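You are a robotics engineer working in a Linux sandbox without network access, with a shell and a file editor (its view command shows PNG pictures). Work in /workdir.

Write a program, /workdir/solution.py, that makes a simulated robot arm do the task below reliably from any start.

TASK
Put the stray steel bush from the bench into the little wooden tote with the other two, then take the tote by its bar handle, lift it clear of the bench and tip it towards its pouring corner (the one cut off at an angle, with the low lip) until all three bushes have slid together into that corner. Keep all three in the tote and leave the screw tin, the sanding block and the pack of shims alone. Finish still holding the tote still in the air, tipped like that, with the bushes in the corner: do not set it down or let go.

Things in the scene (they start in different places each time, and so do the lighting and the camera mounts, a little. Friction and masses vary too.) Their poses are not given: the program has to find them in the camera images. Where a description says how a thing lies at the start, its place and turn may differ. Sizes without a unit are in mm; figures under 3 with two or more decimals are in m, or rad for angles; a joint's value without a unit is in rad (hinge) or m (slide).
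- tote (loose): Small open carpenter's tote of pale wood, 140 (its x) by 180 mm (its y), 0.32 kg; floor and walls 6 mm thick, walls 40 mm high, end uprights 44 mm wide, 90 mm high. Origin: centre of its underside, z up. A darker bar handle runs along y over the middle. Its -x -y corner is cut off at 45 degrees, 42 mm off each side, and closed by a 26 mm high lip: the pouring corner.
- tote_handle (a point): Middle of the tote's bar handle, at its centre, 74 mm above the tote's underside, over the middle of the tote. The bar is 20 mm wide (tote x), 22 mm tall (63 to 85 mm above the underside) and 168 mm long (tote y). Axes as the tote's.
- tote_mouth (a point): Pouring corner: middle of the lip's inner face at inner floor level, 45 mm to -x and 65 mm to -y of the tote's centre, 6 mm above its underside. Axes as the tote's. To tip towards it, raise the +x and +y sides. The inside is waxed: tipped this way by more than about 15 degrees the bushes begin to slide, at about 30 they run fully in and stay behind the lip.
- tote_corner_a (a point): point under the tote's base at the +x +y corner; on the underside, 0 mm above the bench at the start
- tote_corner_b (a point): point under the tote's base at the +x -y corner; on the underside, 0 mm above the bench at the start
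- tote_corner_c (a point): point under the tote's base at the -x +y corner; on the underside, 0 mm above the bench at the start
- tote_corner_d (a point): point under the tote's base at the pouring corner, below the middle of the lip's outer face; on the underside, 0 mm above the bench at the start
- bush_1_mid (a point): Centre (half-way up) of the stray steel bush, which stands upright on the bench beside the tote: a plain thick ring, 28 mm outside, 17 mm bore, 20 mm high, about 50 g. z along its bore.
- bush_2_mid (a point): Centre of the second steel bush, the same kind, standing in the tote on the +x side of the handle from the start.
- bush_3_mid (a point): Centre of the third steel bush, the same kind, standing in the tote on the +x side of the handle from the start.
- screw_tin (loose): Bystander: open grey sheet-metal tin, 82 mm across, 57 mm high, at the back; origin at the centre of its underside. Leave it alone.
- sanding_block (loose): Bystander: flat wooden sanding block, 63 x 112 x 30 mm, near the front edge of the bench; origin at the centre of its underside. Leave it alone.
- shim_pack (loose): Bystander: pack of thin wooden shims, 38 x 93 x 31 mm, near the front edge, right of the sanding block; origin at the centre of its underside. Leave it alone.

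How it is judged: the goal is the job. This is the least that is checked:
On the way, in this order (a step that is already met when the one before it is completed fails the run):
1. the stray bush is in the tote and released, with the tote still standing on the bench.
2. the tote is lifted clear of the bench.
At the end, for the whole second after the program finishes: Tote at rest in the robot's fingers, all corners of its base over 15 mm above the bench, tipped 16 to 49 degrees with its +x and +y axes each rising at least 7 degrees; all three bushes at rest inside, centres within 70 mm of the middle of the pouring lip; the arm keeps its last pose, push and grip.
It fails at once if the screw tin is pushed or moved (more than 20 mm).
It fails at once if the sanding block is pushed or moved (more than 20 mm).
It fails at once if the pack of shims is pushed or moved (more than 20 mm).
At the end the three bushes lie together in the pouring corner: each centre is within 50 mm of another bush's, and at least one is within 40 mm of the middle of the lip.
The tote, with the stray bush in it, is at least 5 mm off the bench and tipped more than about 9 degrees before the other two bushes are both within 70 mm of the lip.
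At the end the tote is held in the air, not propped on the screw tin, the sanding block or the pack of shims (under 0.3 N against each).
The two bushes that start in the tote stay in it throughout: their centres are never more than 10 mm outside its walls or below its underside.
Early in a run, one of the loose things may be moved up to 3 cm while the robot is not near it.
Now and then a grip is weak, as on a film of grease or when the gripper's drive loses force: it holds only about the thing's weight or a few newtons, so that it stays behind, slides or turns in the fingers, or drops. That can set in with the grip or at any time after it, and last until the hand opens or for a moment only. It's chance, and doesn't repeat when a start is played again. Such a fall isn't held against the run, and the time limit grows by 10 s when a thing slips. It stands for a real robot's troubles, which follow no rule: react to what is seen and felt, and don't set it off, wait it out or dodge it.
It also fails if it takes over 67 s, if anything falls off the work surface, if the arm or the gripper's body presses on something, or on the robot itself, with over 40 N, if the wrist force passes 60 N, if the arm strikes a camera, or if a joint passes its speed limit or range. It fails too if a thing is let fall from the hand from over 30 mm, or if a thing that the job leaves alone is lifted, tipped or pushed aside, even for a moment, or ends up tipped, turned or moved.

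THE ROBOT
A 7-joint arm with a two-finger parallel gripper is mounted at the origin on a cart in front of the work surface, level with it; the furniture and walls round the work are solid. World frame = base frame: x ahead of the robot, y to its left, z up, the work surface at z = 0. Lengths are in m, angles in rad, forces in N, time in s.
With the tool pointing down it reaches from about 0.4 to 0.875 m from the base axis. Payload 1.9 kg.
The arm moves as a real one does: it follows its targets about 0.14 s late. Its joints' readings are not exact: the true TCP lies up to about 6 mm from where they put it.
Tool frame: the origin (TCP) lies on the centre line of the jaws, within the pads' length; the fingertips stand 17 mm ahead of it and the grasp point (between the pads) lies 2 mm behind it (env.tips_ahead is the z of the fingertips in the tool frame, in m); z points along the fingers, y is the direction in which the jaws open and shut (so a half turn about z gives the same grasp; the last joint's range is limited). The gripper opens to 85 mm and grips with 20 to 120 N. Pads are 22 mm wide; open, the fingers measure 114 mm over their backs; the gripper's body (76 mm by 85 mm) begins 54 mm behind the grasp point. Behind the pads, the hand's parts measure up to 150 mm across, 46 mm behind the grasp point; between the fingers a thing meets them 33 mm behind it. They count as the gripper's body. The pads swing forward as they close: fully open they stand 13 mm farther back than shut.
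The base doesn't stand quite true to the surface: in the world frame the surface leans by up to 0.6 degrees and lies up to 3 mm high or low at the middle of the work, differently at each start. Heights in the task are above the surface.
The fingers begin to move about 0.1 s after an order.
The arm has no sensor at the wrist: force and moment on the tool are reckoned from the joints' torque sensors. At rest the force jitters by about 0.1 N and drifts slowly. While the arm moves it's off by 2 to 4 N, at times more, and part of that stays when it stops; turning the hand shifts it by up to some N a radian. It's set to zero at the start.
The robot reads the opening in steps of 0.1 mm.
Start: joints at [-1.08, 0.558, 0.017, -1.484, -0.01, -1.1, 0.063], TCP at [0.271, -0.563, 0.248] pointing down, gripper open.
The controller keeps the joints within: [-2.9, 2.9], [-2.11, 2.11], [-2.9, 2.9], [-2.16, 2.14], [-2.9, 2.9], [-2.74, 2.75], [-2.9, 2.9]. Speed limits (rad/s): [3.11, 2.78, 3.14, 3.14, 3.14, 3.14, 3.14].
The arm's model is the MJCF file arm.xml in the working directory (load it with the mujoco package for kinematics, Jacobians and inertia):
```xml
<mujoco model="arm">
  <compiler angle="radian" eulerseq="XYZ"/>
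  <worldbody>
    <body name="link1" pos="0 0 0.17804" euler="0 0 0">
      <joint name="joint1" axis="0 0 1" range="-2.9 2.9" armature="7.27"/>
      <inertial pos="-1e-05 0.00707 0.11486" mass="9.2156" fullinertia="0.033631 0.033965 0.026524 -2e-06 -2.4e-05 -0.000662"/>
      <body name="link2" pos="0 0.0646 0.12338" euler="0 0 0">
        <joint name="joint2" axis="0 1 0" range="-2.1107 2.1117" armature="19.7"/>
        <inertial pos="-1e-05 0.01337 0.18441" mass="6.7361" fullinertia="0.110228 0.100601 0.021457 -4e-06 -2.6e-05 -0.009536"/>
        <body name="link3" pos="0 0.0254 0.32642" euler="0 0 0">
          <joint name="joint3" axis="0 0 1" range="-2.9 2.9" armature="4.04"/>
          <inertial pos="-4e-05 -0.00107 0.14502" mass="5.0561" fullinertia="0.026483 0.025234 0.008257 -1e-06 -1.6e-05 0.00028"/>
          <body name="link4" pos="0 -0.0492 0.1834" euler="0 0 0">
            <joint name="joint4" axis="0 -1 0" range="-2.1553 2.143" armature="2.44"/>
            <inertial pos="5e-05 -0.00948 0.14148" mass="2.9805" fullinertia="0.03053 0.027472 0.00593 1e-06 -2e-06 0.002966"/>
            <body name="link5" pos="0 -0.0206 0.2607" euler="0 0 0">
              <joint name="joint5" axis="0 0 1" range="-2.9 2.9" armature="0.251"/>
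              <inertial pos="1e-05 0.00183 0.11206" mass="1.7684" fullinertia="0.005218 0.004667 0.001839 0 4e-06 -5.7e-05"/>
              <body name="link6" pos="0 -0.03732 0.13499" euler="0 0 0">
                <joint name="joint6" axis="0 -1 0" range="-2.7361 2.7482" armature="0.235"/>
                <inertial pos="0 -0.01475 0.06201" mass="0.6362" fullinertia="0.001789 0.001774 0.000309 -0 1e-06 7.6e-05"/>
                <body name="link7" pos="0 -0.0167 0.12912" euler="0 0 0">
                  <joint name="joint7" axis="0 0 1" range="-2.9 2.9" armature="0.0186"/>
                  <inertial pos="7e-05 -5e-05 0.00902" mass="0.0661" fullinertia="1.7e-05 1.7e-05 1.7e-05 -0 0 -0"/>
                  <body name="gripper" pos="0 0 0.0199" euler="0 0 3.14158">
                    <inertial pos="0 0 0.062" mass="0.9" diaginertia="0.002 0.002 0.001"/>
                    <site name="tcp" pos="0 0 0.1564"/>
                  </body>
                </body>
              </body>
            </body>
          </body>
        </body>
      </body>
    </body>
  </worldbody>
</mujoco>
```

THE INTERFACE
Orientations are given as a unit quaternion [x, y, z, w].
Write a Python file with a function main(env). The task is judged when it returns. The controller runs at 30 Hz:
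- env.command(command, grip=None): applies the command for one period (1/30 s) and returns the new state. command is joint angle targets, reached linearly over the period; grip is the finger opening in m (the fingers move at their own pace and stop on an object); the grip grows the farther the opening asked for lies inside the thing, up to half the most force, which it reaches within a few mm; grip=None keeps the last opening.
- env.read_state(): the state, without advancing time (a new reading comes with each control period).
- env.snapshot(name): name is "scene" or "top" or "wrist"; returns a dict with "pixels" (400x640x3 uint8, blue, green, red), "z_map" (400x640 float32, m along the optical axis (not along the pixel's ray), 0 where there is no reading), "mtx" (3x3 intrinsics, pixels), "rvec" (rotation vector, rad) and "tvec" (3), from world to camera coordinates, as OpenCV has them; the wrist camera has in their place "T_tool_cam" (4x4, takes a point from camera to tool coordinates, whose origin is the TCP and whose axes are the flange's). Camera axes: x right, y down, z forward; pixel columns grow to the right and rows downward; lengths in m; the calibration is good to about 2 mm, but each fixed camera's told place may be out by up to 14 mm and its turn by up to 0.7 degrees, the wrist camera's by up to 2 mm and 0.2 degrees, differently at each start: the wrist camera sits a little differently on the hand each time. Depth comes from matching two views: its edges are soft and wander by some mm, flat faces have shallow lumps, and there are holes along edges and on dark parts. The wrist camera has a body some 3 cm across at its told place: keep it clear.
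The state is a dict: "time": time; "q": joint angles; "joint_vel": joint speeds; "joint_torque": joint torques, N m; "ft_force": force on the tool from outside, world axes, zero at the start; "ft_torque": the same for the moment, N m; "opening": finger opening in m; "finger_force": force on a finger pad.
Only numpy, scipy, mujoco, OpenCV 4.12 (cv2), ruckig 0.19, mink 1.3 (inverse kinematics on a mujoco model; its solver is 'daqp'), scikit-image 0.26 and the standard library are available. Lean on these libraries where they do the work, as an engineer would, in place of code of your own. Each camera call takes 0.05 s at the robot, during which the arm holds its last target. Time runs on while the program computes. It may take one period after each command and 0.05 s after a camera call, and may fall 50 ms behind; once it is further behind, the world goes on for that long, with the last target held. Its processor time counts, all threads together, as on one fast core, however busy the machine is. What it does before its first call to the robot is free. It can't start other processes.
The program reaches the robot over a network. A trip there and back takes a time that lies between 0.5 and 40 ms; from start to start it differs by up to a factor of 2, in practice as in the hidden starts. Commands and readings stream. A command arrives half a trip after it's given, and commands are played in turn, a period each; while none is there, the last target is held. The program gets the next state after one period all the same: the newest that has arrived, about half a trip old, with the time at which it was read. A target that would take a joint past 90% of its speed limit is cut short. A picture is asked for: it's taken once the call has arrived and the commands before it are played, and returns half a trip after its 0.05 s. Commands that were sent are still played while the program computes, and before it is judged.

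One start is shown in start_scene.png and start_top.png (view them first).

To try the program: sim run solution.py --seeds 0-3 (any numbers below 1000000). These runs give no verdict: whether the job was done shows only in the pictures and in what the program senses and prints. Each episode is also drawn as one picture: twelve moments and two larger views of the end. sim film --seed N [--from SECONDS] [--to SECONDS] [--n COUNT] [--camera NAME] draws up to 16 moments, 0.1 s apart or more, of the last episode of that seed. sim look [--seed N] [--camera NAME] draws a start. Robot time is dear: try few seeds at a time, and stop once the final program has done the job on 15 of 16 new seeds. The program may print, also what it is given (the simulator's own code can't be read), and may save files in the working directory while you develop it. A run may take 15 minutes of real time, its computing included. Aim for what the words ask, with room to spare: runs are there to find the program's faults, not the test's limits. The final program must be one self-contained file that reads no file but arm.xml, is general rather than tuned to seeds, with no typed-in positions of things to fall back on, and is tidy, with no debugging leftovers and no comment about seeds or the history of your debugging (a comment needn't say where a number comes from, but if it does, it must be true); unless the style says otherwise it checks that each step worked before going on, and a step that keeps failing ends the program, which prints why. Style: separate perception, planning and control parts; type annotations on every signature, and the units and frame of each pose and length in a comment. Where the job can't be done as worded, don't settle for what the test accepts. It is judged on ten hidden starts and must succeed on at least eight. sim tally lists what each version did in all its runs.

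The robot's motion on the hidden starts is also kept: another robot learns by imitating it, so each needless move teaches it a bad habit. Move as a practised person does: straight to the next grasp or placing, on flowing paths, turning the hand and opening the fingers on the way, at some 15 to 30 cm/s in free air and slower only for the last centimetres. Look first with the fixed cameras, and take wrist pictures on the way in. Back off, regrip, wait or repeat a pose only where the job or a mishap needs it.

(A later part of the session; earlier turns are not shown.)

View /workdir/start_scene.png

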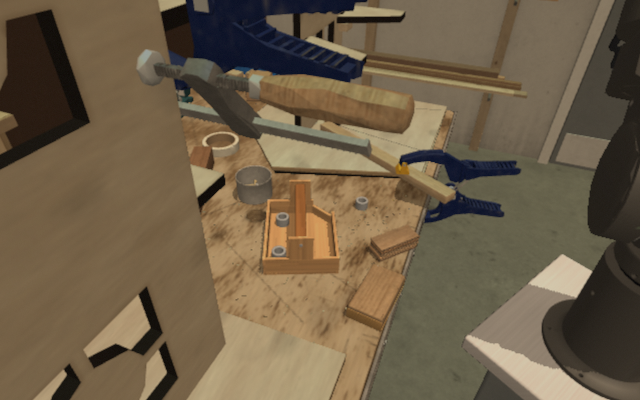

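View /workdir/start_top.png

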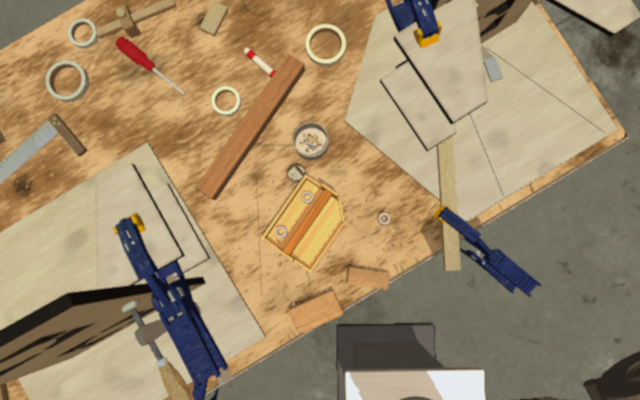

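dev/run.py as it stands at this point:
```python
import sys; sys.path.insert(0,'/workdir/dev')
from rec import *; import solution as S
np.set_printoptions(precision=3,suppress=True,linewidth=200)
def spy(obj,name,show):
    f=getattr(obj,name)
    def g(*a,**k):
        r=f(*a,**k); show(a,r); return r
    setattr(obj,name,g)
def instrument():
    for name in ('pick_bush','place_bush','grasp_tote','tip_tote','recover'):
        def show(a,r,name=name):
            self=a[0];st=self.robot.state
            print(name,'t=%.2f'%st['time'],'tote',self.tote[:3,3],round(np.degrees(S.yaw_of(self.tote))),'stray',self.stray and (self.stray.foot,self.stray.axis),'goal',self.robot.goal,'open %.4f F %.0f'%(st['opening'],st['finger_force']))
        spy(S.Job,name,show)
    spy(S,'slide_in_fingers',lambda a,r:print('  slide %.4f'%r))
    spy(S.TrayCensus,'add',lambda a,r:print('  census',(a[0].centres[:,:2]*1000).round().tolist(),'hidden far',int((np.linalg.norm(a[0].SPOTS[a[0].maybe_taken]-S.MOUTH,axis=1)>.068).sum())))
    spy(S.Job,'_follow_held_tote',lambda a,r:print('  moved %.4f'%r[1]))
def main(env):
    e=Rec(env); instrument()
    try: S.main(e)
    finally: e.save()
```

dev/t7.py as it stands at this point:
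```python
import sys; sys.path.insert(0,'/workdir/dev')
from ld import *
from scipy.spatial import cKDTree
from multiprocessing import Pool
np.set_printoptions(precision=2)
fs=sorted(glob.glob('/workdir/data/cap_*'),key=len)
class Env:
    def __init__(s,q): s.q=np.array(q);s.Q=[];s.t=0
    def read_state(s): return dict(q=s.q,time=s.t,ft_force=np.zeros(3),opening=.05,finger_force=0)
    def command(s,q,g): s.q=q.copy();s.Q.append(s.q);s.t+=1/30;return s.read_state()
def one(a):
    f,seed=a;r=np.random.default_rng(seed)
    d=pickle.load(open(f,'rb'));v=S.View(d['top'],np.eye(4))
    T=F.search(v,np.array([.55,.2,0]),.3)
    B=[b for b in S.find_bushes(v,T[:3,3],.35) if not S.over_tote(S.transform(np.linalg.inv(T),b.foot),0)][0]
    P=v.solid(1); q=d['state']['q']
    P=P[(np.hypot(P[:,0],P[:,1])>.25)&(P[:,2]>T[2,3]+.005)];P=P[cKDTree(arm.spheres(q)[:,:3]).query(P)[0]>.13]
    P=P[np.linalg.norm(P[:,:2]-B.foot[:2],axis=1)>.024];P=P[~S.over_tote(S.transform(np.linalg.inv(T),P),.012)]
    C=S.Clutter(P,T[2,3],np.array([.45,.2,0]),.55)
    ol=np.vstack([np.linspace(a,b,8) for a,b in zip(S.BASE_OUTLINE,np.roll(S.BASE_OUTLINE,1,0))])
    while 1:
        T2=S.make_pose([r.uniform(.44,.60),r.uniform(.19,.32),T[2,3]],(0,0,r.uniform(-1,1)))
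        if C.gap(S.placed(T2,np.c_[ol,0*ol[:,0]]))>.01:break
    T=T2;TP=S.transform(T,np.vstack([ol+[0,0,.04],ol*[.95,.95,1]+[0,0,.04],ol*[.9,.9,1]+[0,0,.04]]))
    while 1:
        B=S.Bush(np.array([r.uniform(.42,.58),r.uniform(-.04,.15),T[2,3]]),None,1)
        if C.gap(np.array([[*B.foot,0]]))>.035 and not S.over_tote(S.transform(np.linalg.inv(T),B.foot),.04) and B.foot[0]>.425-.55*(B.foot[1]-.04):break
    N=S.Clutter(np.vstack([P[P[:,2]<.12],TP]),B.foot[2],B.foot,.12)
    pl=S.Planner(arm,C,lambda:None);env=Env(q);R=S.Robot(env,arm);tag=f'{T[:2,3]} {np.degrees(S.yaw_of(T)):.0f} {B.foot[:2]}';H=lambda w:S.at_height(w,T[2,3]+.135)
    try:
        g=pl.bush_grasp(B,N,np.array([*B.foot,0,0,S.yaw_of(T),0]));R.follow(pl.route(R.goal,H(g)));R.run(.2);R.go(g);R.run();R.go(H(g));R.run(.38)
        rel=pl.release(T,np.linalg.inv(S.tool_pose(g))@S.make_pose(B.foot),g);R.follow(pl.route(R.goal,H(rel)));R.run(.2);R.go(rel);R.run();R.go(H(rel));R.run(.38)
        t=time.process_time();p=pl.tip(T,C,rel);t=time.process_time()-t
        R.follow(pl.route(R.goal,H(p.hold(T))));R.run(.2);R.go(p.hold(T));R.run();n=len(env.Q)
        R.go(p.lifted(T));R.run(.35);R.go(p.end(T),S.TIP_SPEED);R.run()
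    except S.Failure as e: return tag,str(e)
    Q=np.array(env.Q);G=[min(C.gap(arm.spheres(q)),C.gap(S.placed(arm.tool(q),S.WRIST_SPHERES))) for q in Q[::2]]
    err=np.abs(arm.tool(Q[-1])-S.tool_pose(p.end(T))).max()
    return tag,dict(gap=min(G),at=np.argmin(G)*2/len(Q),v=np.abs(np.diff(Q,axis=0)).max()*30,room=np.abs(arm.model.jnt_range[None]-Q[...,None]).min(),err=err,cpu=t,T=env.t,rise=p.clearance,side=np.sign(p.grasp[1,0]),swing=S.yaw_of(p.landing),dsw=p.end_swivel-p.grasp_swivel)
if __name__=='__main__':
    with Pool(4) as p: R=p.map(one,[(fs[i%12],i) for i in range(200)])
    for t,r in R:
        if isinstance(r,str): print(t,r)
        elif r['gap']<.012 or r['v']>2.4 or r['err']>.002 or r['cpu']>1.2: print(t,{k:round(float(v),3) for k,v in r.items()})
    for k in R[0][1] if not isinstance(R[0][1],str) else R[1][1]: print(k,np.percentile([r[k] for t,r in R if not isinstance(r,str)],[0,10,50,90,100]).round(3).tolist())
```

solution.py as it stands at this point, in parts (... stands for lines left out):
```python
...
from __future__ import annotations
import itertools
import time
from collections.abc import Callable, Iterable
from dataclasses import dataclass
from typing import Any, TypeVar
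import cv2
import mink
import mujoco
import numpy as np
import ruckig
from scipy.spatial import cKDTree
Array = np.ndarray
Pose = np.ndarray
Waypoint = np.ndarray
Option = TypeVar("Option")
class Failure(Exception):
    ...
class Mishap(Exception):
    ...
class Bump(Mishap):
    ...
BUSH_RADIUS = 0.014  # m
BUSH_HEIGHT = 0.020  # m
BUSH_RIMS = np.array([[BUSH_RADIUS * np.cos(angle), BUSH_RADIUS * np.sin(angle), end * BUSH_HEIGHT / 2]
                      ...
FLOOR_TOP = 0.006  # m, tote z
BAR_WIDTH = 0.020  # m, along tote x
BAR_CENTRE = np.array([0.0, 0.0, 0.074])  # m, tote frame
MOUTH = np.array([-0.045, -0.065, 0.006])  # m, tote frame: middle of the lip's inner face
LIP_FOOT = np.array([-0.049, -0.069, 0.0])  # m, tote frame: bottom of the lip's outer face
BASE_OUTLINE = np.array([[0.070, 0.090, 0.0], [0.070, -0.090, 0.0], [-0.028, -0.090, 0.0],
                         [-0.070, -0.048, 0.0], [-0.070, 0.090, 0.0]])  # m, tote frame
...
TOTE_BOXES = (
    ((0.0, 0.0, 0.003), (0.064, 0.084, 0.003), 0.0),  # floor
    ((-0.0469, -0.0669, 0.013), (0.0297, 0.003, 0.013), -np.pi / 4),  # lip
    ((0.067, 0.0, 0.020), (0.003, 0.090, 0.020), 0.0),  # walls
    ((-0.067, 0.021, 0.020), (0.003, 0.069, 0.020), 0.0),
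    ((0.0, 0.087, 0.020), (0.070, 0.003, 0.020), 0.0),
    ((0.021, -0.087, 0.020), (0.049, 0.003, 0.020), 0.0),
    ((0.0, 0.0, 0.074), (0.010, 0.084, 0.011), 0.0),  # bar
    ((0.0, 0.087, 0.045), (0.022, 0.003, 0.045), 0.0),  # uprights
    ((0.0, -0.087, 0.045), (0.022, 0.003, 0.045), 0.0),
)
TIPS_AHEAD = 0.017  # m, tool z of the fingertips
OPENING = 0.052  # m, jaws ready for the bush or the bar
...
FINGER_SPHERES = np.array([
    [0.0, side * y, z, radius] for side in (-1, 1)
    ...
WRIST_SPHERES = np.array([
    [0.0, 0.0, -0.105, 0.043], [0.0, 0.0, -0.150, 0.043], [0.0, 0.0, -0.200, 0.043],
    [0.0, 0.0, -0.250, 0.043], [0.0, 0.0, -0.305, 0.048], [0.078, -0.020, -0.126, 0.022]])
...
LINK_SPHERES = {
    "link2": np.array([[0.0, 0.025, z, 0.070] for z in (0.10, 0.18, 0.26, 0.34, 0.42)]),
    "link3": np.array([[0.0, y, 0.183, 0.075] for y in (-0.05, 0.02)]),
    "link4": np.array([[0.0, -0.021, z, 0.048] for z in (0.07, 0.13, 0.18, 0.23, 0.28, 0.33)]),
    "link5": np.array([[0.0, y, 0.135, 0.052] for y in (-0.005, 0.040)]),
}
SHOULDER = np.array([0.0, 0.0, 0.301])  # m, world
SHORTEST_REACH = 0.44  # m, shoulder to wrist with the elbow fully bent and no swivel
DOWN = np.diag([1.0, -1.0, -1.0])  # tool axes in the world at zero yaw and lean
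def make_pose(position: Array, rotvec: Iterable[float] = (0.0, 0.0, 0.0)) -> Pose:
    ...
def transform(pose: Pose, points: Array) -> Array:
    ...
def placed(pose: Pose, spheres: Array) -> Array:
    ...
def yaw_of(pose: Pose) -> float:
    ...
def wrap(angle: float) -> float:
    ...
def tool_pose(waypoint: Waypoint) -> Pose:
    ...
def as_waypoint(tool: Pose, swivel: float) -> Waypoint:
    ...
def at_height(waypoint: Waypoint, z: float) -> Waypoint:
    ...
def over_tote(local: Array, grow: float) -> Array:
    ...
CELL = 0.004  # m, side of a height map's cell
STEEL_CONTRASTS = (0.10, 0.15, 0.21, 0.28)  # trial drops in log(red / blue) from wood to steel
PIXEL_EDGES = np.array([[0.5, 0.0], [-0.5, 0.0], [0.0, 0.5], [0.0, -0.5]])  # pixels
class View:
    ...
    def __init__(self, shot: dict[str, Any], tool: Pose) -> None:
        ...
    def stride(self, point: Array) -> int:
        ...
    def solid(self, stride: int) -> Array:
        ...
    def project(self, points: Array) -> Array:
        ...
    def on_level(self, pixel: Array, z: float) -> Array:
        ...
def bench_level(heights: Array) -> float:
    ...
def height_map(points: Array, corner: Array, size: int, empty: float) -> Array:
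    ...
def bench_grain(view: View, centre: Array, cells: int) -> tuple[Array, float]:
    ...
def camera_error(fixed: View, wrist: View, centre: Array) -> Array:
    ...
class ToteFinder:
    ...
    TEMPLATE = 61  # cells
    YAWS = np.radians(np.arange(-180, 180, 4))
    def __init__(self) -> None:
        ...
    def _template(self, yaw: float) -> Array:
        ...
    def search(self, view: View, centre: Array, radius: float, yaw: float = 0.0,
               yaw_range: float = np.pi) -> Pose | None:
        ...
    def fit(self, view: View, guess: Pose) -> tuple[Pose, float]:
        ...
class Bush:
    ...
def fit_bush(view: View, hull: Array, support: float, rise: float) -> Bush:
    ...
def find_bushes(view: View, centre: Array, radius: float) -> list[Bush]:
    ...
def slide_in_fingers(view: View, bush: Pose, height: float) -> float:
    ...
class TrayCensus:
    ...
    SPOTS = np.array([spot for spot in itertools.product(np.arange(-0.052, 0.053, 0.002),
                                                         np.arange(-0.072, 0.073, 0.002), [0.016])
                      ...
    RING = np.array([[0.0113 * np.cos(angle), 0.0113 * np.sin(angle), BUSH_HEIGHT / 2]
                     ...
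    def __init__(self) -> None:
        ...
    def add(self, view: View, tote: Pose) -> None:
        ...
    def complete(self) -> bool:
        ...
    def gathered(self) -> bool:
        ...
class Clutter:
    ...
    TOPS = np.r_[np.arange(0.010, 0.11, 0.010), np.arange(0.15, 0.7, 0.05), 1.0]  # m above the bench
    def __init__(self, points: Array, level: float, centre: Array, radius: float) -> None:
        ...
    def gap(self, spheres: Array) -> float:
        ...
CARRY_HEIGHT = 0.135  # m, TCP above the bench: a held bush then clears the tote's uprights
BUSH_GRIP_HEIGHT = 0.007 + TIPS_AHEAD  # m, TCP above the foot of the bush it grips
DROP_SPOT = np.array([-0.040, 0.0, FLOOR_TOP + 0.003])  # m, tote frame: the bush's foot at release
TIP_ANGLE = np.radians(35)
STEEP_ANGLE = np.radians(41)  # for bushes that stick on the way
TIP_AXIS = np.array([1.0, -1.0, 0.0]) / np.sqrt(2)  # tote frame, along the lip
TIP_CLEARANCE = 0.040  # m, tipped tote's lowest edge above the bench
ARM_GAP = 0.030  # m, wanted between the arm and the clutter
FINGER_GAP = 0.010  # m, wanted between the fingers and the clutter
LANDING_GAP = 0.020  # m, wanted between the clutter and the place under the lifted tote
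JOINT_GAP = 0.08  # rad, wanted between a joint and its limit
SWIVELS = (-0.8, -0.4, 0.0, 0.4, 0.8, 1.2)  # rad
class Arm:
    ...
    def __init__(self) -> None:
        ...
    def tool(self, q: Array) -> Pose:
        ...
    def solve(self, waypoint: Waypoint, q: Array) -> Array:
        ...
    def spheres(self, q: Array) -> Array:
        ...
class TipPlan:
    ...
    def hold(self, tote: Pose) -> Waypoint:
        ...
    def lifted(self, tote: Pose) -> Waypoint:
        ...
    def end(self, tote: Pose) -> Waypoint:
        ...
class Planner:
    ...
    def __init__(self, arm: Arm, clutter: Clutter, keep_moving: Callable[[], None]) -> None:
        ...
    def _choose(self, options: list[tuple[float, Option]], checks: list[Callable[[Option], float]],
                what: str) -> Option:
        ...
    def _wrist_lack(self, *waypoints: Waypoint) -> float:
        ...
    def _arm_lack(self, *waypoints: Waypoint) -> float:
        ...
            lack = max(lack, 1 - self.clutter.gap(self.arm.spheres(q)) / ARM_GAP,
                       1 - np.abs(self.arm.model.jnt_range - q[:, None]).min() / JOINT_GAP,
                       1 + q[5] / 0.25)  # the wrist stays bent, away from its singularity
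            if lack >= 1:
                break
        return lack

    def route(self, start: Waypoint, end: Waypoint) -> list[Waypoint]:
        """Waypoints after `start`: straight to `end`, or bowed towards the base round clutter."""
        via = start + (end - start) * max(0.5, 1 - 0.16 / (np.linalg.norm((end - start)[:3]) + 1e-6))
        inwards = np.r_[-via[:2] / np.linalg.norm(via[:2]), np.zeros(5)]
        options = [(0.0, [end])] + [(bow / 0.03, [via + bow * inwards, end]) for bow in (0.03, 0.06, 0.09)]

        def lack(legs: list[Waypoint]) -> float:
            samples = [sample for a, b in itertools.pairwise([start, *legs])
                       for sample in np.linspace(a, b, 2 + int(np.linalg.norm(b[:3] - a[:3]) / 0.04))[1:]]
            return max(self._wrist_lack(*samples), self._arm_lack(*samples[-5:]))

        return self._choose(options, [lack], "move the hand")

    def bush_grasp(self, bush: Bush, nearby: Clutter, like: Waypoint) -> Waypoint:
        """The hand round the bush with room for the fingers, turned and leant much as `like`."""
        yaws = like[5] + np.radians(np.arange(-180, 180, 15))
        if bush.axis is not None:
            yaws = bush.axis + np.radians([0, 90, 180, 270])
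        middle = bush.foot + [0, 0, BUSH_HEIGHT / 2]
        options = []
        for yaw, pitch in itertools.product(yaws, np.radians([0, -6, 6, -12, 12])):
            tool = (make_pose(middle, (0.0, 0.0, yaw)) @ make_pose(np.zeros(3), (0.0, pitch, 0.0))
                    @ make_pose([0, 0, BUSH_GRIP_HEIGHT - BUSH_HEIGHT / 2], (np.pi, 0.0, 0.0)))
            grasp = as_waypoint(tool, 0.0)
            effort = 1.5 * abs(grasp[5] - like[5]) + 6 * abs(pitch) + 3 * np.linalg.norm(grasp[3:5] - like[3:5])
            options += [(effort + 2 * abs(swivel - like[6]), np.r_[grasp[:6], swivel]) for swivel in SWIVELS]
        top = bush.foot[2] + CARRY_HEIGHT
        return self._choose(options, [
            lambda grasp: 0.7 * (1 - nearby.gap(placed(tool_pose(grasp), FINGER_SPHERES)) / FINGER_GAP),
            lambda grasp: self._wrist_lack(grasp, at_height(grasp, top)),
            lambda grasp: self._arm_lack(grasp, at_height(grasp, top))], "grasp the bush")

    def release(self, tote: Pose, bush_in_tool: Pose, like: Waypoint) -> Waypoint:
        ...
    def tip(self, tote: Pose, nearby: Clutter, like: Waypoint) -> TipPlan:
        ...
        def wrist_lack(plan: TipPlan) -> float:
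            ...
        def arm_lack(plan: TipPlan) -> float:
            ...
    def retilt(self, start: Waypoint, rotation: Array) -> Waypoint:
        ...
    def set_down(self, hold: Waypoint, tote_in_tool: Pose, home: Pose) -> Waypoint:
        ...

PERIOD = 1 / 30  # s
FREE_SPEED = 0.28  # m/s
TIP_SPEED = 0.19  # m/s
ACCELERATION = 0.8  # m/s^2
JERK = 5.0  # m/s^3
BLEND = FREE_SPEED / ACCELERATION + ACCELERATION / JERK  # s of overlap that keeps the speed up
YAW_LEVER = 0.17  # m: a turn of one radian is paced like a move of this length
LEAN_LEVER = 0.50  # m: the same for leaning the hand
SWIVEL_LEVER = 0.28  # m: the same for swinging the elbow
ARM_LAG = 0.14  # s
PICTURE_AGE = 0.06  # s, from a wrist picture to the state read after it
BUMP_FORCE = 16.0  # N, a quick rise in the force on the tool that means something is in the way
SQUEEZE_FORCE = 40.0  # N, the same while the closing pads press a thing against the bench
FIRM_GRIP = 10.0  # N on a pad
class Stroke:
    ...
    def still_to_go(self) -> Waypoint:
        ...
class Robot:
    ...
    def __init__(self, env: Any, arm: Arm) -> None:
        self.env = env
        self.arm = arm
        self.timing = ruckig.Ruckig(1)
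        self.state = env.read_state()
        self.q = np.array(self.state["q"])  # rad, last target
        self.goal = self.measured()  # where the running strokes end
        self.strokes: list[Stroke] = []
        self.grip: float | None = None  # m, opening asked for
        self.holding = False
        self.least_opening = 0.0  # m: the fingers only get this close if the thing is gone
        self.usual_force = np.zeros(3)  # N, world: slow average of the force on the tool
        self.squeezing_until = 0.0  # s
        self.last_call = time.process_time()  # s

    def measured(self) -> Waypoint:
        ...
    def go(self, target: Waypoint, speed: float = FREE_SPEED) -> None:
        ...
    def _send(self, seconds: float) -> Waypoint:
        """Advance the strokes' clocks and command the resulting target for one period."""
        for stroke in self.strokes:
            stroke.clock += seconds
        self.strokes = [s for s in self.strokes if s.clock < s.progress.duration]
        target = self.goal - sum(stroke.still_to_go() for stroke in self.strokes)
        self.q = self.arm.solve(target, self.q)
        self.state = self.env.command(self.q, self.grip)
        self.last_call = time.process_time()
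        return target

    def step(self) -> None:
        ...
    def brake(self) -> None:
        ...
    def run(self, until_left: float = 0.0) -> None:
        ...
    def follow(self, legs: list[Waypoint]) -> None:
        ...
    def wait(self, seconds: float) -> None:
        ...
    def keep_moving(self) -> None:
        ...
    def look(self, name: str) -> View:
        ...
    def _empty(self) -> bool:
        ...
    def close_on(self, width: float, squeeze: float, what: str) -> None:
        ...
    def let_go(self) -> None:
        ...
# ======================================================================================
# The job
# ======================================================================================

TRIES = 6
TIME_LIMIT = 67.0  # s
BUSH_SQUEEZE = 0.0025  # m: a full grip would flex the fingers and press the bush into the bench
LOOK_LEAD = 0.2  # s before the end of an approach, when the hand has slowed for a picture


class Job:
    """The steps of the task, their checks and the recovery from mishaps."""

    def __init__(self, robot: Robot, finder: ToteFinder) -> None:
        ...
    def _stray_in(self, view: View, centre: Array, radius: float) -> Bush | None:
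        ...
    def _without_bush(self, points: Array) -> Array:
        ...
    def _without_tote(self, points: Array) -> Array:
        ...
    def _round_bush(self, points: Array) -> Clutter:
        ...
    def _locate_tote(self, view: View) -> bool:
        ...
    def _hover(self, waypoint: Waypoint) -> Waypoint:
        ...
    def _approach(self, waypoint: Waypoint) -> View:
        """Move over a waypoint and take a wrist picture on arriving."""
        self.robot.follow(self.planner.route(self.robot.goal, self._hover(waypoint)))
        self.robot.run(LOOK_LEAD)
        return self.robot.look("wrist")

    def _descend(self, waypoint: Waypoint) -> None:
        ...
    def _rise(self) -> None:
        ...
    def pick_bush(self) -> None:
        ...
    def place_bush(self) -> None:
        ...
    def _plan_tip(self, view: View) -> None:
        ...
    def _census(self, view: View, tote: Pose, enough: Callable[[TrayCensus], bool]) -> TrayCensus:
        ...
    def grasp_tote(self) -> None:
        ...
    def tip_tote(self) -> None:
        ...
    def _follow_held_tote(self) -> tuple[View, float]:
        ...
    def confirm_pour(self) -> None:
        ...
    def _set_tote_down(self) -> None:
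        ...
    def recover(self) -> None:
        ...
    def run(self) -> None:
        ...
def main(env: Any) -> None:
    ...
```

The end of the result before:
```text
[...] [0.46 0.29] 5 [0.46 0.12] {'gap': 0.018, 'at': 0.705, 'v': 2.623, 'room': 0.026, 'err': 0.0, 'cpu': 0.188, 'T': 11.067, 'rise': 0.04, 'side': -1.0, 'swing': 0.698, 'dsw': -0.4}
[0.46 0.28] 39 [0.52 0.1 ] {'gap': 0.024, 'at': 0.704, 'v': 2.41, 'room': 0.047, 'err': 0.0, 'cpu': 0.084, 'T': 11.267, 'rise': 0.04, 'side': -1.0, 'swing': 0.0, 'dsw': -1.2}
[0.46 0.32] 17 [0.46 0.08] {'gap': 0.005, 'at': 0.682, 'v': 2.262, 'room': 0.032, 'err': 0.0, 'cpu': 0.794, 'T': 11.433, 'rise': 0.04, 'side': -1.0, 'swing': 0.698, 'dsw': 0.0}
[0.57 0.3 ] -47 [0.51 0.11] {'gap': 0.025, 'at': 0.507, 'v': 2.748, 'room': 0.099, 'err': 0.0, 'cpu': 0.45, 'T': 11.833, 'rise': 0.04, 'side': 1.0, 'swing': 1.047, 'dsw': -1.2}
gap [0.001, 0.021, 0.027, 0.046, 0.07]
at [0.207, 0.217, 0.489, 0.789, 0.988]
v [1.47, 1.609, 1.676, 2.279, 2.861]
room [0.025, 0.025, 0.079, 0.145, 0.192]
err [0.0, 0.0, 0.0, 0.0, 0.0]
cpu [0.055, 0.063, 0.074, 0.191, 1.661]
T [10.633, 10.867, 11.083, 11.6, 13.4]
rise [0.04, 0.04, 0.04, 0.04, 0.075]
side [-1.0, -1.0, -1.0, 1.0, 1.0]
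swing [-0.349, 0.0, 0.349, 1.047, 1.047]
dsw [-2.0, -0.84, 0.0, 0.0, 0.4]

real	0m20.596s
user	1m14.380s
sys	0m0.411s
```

```bash
cd /workdir; python - <<'E'
s=open('solution.py').read()
def rep(a,b):
    global s
    assert s.count(a)==1,(s.count(a),a); s=s.replace(a,b)
a=s.index('    def route(');b=s.index('    def bush_grasp')
s=s[:a]+'''    def route(self, start: Waypoint, end: Waypoint) -> list[Waypoint]:
        """Waypoints after `start`: straight to `end`, or bowed round the clutter."""
        via = start + (end - start) * max(0.5, 1 - 0.16 / (np.linalg.norm((end - start)[:3]) + 1e-6))
        outwards = via[:2] / np.linalg.norm(via[:2])
        options = [(0.0, [end])]
        for bow, way in itertools.product((0.03, 0.06, 0.09), ((-1, 0), (1, 0), (0, -1), (0, 1))):
            aside = bow * (way[0] * outwards + way[1] * np.array([-outwards[1], outwards[0]]))
            options.append((1 + bow / 0.03, [via + np.r_[aside, np.zeros(5)], end]))

        def samples(legs: list[Waypoint]) -> list[Waypoint]:
            return [sample for a, b in itertools.pairwise([start, *legs])
                    for sample in np.linspace(a, b, 5 + int(np.linalg.norm(b[:3] - a[:3]) / 0.05))[1:]][:-1]

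        return self._choose(options, [lambda legs: self._wrist_lack(*samples(legs)),
                                      lambda legs: self._arm_lack(*samples(legs)[-8:])], "move the hand")

'''+s[b:]
rep('''            stroke.clock += seconds
''','''            stroke.clock += seconds * self.pace
''')
rep('''        self.q = self.arm.solve(target, self.q)
''','''        before, self.q = self.q, self.arm.solve(target, self.q)
        fastest = np.abs(self.q - before).max() / PERIOD  # rad/s
        self.pace = min(1.0, self.pace * min(1.1, JOINT_SPEED / (fastest + 1e-9)))
''')
rep('''        self.strokes: list[Stroke] = []
''','''        self.strokes: list[Stroke] = []
        self.pace = 1.0  # share of real time at which the strokes run
''')
rep('''YAW_LEVER = ''','''JOINT_SPEED = 1.9  # rad/s: the strokes are slowed to keep every joint about this slow
YAW_LEVER = ''')
open('solution.py','w').write(s)
E
OMP_NUM_THREADS=1 python dev/t7.py; sim run dev/run.py --seeds 11,18,23,29
```

```text
[0.48 0.31] -36 [0.45 0.03] {'gap': 0.008, 'at': 0.454, 'v': 1.787, 'room': 0.072, 'err': 0.0, 'cpu': 0.097, 'T': 12.633, 'rise': 0.04, 'side': 1.0, 'swing': 1.047, 'dsw': -1.6}
[0.56 0.27] 24 [0.58 0.04] {'gap': 0.007, 'at': 0.227, 'v': 1.642, 'room': 0.076, 'err': 0.0, 'cpu': 0.063, 'T': 11.167, 'rise': 0.04, 'side': -1.0, 'swing': 0.0, 'dsw': 0.0}
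[0.49 0.19] -51 [0.58 0.03] {'gap': 0.012, 'at': 0.227, 'v': 1.87, 'room': 0.079, 'err': 0.0, 'cpu': 0.287, 'T': 11.167, 'rise': 0.04, 'side': -1.0, 'swing': 0.0, 'dsw': -0.4}
[0.49 0.3 ] -48 [0.58 0.08] {'gap': 0.008, 'at': 0.208, 'v': 1.971, 'room': 0.09, 'err': 0.0, 'cpu': 0.224, 'T': 11.867, 'rise': 0.04, 'side': 1.0, 'swing': 1.047, 'dsw': -1.2}
[0.44 0.31] -50 [0.44 0.12] {'gap': 0.01, 'at': 0.46, 'v': 1.854, 'room': 0.025, 'err': 0.0, 'cpu': 0.15, 'T': 13.467, 'rise': 0.04, 'side': 1.0, 'swing': 1.047, 'dsw': -2.0}
[0.46 0.29] 28 [0.56 0.12] {'gap': 0.01, 'at': 0.736, 'v': 1.954, 'room': 0.057, 'err': 0.0, 'cpu': 0.664, 'T': 11.5, 'rise': 0.04, 'side': -1.0, 'swing': 0.349, 'dsw': 0.0}
[0.44 0.31] 33 [0.47 0.09] {'gap': 0.021, 'at': 0.69, 'v': 2.048, 'room': 0.025, 'err': 0.0, 'cpu': 1.595, 'T': 11.6, 'rise': 0.04, 'side': -1.0, 'swing': 0.0, 'dsw': -0.4}
[0.45 0.24] -15 [0.57 0.06] {'gap': 0.007, 'at': 0.217, 'v': 1.585, 'room': 0.097, 'err': 0.0, 'cpu': 0.073, 'T': 11.367, 'rise': 0.04, 'side': -1.0, 'swing': 0.698, 'dsw': 0.0}
[0.46 0.32] 17 [0.46 0.08] {'gap': 0.006, 'at': 0.741, 'v': 1.958, 'room': 0.032, 'err': 0.0, 'cpu': 0.787, 'T': 11.6, 'rise': 0.04, 'side': -1.0, 'swing': 0.698, 'dsw': 0.0}
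gap [0.006, 0.018, 0.026, 0.045, 0.07]
at [0.205, 0.215, 0.483, 0.758, 0.991]
v [1.47, 1.609, 1.676, 2.001, 2.107]
room [0.025, 0.061, 0.089, 0.145, 0.201]
err [0.0, 0.0, 0.0, 0.0, 0.0]
cpu [0.057, 0.062, 0.074, 0.193, 1.595]
T [10.667, 10.867, 11.1, 11.703, 13.467]
rise [0.04, 0.04, 0.04, 0.04, 0.075]
side [-1.0, -1.0, -1.0, 1.0, 1.0]
swing [-0.349, 0.0, 0.349, 1.047, 1.047]
dsw [-2.0, -0.84, 0.0, 0.0, 0.4]
seed 11: ran (14.54 s, 0.2 s of it while the program computed)
  peaks (forces smoothed over 0.04 s; joint_speed as a share of its limit): {'wrist_N': 19.4, 'joint_speed': 0.49}
  printed:
    pick_bush t=4.94 tote [0.463 0.253 0.   ] -47 stray (array([ 0.449,  0.069, -0.   ]), None) goal [ 0.449  0.069  0.135 -0.     0.    -0.838 -0.4  ] open 0.0262 F 33
      slide 0.0017
    place_bush t=7.79 tote [ 0.463  0.255 -0.   ] -48 stray None goal [ 0.437  0.283  0.135  0.064  0.059 -0.829  0.   ] open 0.0520 F 0
      census [[-38.0, -2.0], [44.0, -30.0], [40.0, 30.0]] hidden far 577
    grasp_tote t=10.24 tote [ 0.466  0.258 -0.001] -47 stray None goal [ 0.466  0.258  0.073  0.    -0.    -2.399 -0.4  ] open 0.0191 F 61
    tip_tote t=12.54 tote [ 0.466  0.258 -0.001] -47 stray None goal [ 0.479  0.25   0.148  0.515 -0.328 -1.352 -0.8  ] open 0.0190 F 63
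      moved 0.0022
      moved 0.0003
      census [[-44.0, -46.0], [-26.0, -66.0], [4.0, -72.0]] hidden far 1213
    Done: tote tipped 35 degrees, 38 mm clear; bushes seen at [21. 21. 50.] mm from the lip.
    /workdir/data/run_215677993.pkl
seed 18: ran (14.92 s, 0.27 s of it while the program computed)
  peaks (forces smoothed over 0.04 s; joint_speed as a share of its limit): {'wrist_N': 15.55, 'joint_speed': 0.5}
  printed:
    pick_bush t=5.51 tote [0.575 0.209 0.011] -56 stray (array([0.58 , 0.057, 0.008]), None) goal [ 0.58   0.057  0.146  0.    -0.     1.641  0.   ] open 0.0262 F 32
      slide 0.0015
    place_bush t=8.25 tote [0.574 0.208 0.008] -57 stray None goal [ 0.552  0.242  0.143  0.    -0.     2.151  0.   ] open 0.0520 F 0
      census [[44.0, 58.0], [-38.0, 0.0], [34.0, -48.0]] hidden far 757
    grasp_tote t=10.66 tote [0.571 0.212 0.008] -56 stray None goal [ 0.571  0.212  0.082 -0.197  0.288  0.599  0.   ] open 0.0190 F 60
    tip_tote t=12.93 tote [0.571 0.212 0.008] -56 stray None goal [ 0.523  0.156  0.156 -0.31  -0.299  0.523  0.   ] open 0.0190 F 61
      moved 0.0019
      moved 0.0003
      census [[-34.0, -16.0], [-48.0, -40.0], [-22.0, -64.0]] hidden far 918
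    Done: tote tipped 36 degrees, 40 mm clear; bushes seen at [51. 27. 25.] mm from the lip.
    /workdir/data/run_215676038.pkl
seed 23: ran (15.63 s, 0.27 s of it while the program computed)
  peaks (forces smoothed over 0.04 s; joint_speed as a share of its limit): {'wrist_N': 16.26, 'joint_speed': 0.61}
  printed:
    pick_bush t=5.18 tote [0.506 0.305 0.008] -34 stray (array([0.528, 0.092, 0.008]), None) goal [ 0.528  0.092  0.143 -0.     0.    -0.628  0.   ] open 0.0260 F 22
      slide 0.0010
    place_bush t=8.50 tote [0.506 0.305 0.008] -34 stray None goal [ 0.475  0.326  0.143  0.049  0.072 -0.6    1.2  ] open 0.0520 F 0
      census [[40.0, -34.0], [30.0, 40.0], [-40.0, -2.0]] hidden far 456
    grasp_tote t=10.92 tote [0.507 0.303 0.008] -35 stray None goal [ 0.507  0.303  0.082  0.    -0.     0.969  1.2  ] open 0.0190 F 59
    tip_tote t=13.48 tote [0.507 0.303 0.008] -35 stray None goal [ 0.488  0.248  0.157  0.576 -0.204  2.016  0.   ] open 0.0189 F 62
      moved 0.0016
      moved 0.0003
      census [[-46.0, -38.0]] hidden far 804
      census [[-46.0, -38.0], [-16.0, -68.0], [-6.0, -46.0]] hidden far 767
    Done: tote tipped 35 degrees, 39 mm clear; bushes seen at [29. 31. 45.] mm from the lip.
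    /workdir/data/run_215680642.pkl
seed 29: ran (14.57 s, 0.28 s of it while the program computed)
  peaks (forces smoothed over 0.04 s; joint_speed as a share of its limit): {'wrist_N': 15.19, 'joint_speed': 0.53}
  printed:
    pick_bush t=4.89 tote [0.56  0.211 0.003] -32 stray (array([ 0.481, -0.036,  0.005]), None) goal [ 0.48  -0.033  0.138 -0.185 -0.098 -1.082 -0.4  ] open 0.0261 F 31
      slide 0.0018
    place_bush t=7.88 tote [0.557 0.207 0.004] -32 stray None goal [ 0.525  0.226  0.139  0.    -0.    -0.552  0.   ] open 0.0520 F 0
      census [[-36.0, -2.0], [28.0, -46.0], [46.0, 58.0]] hidden far 810
    grasp_tote t=10.29 tote [0.559 0.211 0.004] -31 stray None goal [ 0.559  0.211  0.078 -0.15   0.09  -2.111  0.   ] open 0.0191 F 61
    tip_tote t=12.56 tote [0.559 0.211 0.004] -31 stray None goal [ 0.503  0.197  0.152 -0.007 -0.501 -2.149 -0.8  ] open 0.0190 F 62
      moved 0.0016
      moved 0.0005
      census [[-50.0, -40.0], [-30.0, -22.0], [-24.0, -68.0]] hidden far 1435
    Done: tote tipped 35 degrees, 40 mm clear; bushes seen at [27. 47. 23.] mm from the lip.
    /workdir/data/run_215678047.pkl
seed 11 drawn, picture: /workdir/pics/film_27_11.png
seed 18 drawn, picture: /workdir/pics/film_27_18.png
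seed 23 drawn, picture: /workdir/pics/film_27_23.png
seed 29 drawn, picture: /workdir/pics/film_27_29.png
4 run
```

View /workdir/pics/film_27_23.png

```bash
cd /workdir; python - <<'E'
s=open('solution.py').read()
def rep(a,b):
    global s
    assert s.count(a)==1,(s.count(a),a); s=s.replace(a,b)
a=s.index('    def route(');b=s.index('    def bush_grasp')
s=s[:a]+'''    def route(self, start: Waypoint, end: Waypoint, doubt: float) -> list[Waypoint]:
        """Waypoints after `start`: straight to `end`, or bowed round the clutter and ending beside it.

        `doubt` (m) is how far the clutter may lie from where the map has it.
        """
        via = start + (end - start) * max(0.5, 1 - 0.13 / (np.linalg.norm((end - start)[:3]) + 1e-6))
        x, y = via[:2] / np.linalg.norm(via[:2])
        ways = np.pad([[-x, -y], [x, y], [y, -x], [-y, x]], ((0, 0), (0, 5)))
        ends = [(0.0, end)] + [(3.0, end + 0.03 * way) for way in ways]
        options = [(cost, [last]) for cost, last in ends]
        options += [(cost + 1 + bow / 0.03, [via + bow * way, last])
                    for (cost, last), way, bow in itertools.product(ends, ways, (0.03, 0.06, 0.10))]

        def samples(legs: list[Waypoint]) -> list[Waypoint]:
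            return [sample for a, b in itertools.pairwise([start, *legs])
                    for sample in np.linspace(a, b, 5 + int(np.linalg.norm(b[:3] - a[:3]) / 0.05))[1:]]

        return self._choose(options, [lambda legs: self._wrist_lack(*samples(legs)) + doubt / ARM_GAP,
                                      lambda legs: self._arm_lack(*samples(legs)[-8:])], "move the hand")

'''+s[b:]
rep('''        self.robot.follow(self.planner.route(self.robot.goal, self._hover(waypoint)))
''','''        doubt = TOP_CAMERA_DOUBT if self.top_error is None else 0.0
        self.robot.follow(self.planner.route(self.robot.goal, self._hover(waypoint), doubt))
''')
rep('LOOK_LEAD = ','TOP_CAMERA_DOUBT = 0.018  # m, allowed for until a wrist picture has shown its error\nLOOK_LEAD = ')
open('solution.py','w').write(s)
s=open('dev/t7.py').read()
s=s.replace("R.follow(pl.route(R.goal,H(g)));R.run(.2);R.go(g)","t0=time.process_time();ro=pl.route(R.goal,H(g),.018);t0=time.process_time()-t0;R.follow(ro);R.run(.2);n0=len(env.Q);R.go(H(g));R.run(.42);R.go(g)").replace("H(rel)));R.run(.2);","H(rel),0));R.run(.2);R.go(H(rel));R.run(.42);").replace("H(p.hold(T))));R.run(.2);","H(p.hold(T)),0));R.run(.2);R.go(H(p.hold(T)));R.run(.42);").replace("dict(gap=","dict(g0=min(G[:n0//2]),t0=t0,legs=len(ro),short=np.abs(ro[-1]-H(g)).max(),gap=")
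open('dev/t7.py','w').write(s)
E
OMP_NUM_THREADS=1 python dev/t7.py
```

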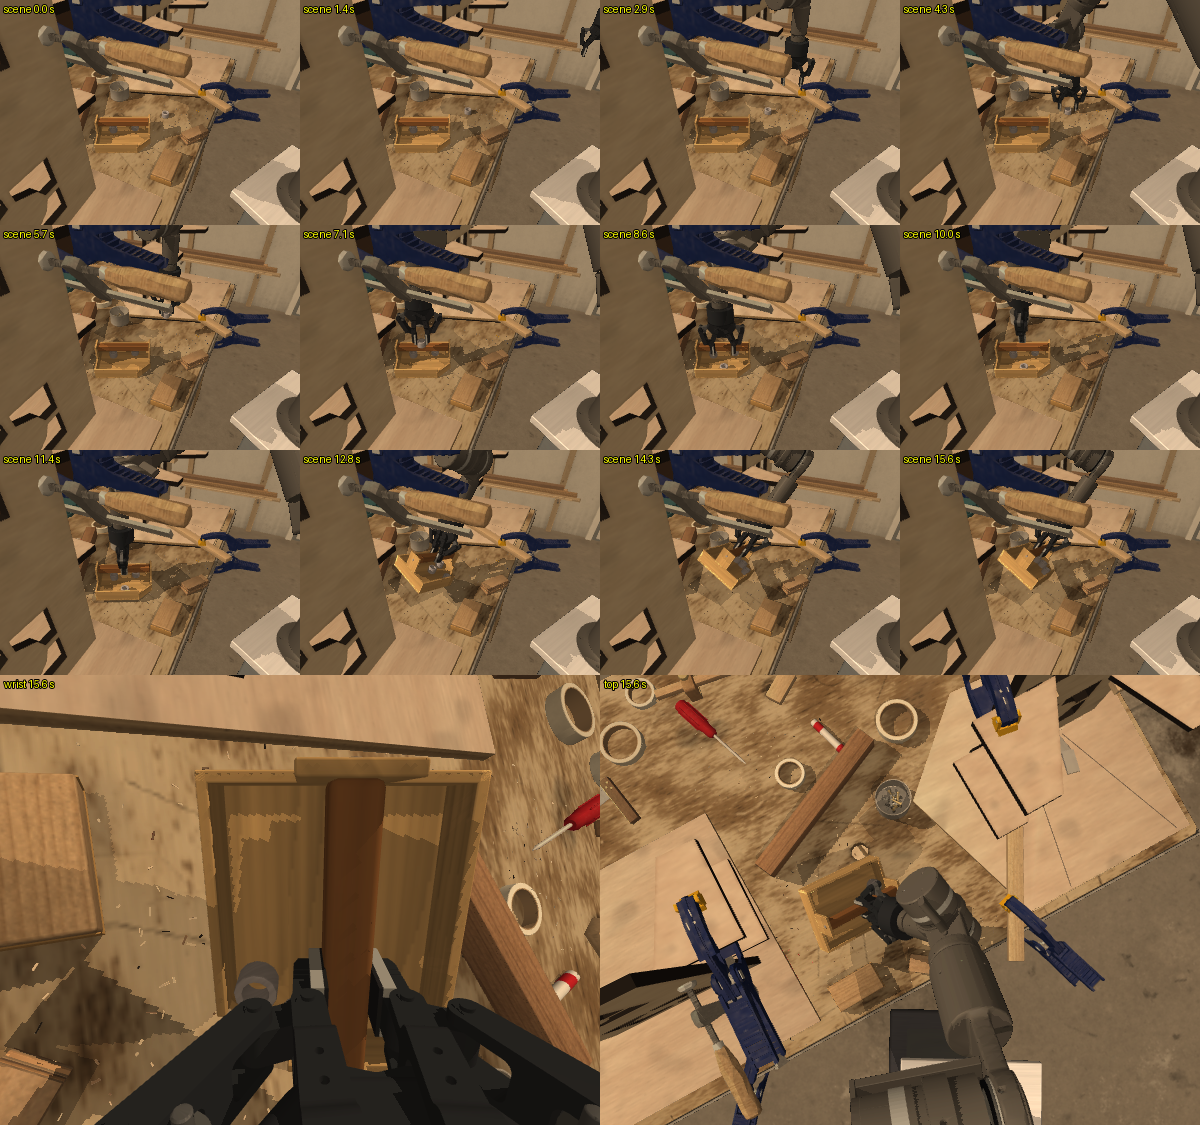

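```text
[0.48 0.31] -36 [0.45 0.03] {'g0': 0.086, 't0': 0.005, 'legs': 1.0, 'short': 0.0, 'gap': 0.008, 'at': 0.461, 'v': 1.787, 'room': 0.072, 'err': 0.0, 'cpu': 0.094, 'T': 12.733, 'rise': 0.04, 'side': 1.0, 'swing': 1.047, 'dsw': -1.6}
[0.44 0.31] -50 [0.44 0.12] {'g0': 0.094, 't0': 0.013, 'legs': 2.0, 'short': 0.0, 'gap': 0.01, 'at': 0.462, 'v': 1.854, 'room': 0.025, 'err': 0.0, 'cpu': 0.149, 'T': 13.433, 'rise': 0.04, 'side': 1.0, 'swing': 1.047, 'dsw': -2.0}
[0.44 0.31] 33 [0.47 0.09] {'g0': 0.062, 't0': 0.013, 'legs': 2.0, 'short': 0.0, 'gap': 0.021, 'at': 0.688, 'v': 2.048, 'room': 0.025, 'err': 0.0, 'cpu': 1.554, 'T': 11.633, 'rise': 0.04, 'side': -1.0, 'swing': 0.0, 'dsw': -0.4}
g0 [0.027, 0.038, 0.054, 0.086, 0.115]
t0 [0.004, 0.004, 0.01, 0.021, 0.074]
legs [1.0, 1.0, 1.0, 2.0, 2.0]
short [0.0, 0.0, 0.0, 0.03, 0.03]
gap [0.008, 0.021, 0.031, 0.048, 0.07]
at [0.209, 0.223, 0.497, 0.896, 0.991]
v [1.47, 1.609, 1.676, 2.007, 2.107]
room [0.025, 0.055, 0.085, 0.136, 0.182]
err [0.0, 0.0, 0.0, 0.0, 0.0]
cpu [0.054, 0.061, 0.073, 0.187, 1.554]
T [10.667, 10.867, 11.15, 11.737, 13.433]
rise [0.04, 0.04, 0.04, 0.04, 0.075]
side [-1.0, -1.0, -1.0, 1.0, 1.0]
swing [-0.349, 0.0, 0.349, 1.047, 1.047]
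dsw [-2.0, -0.84, 0.0, 0.0, 0.4]
```

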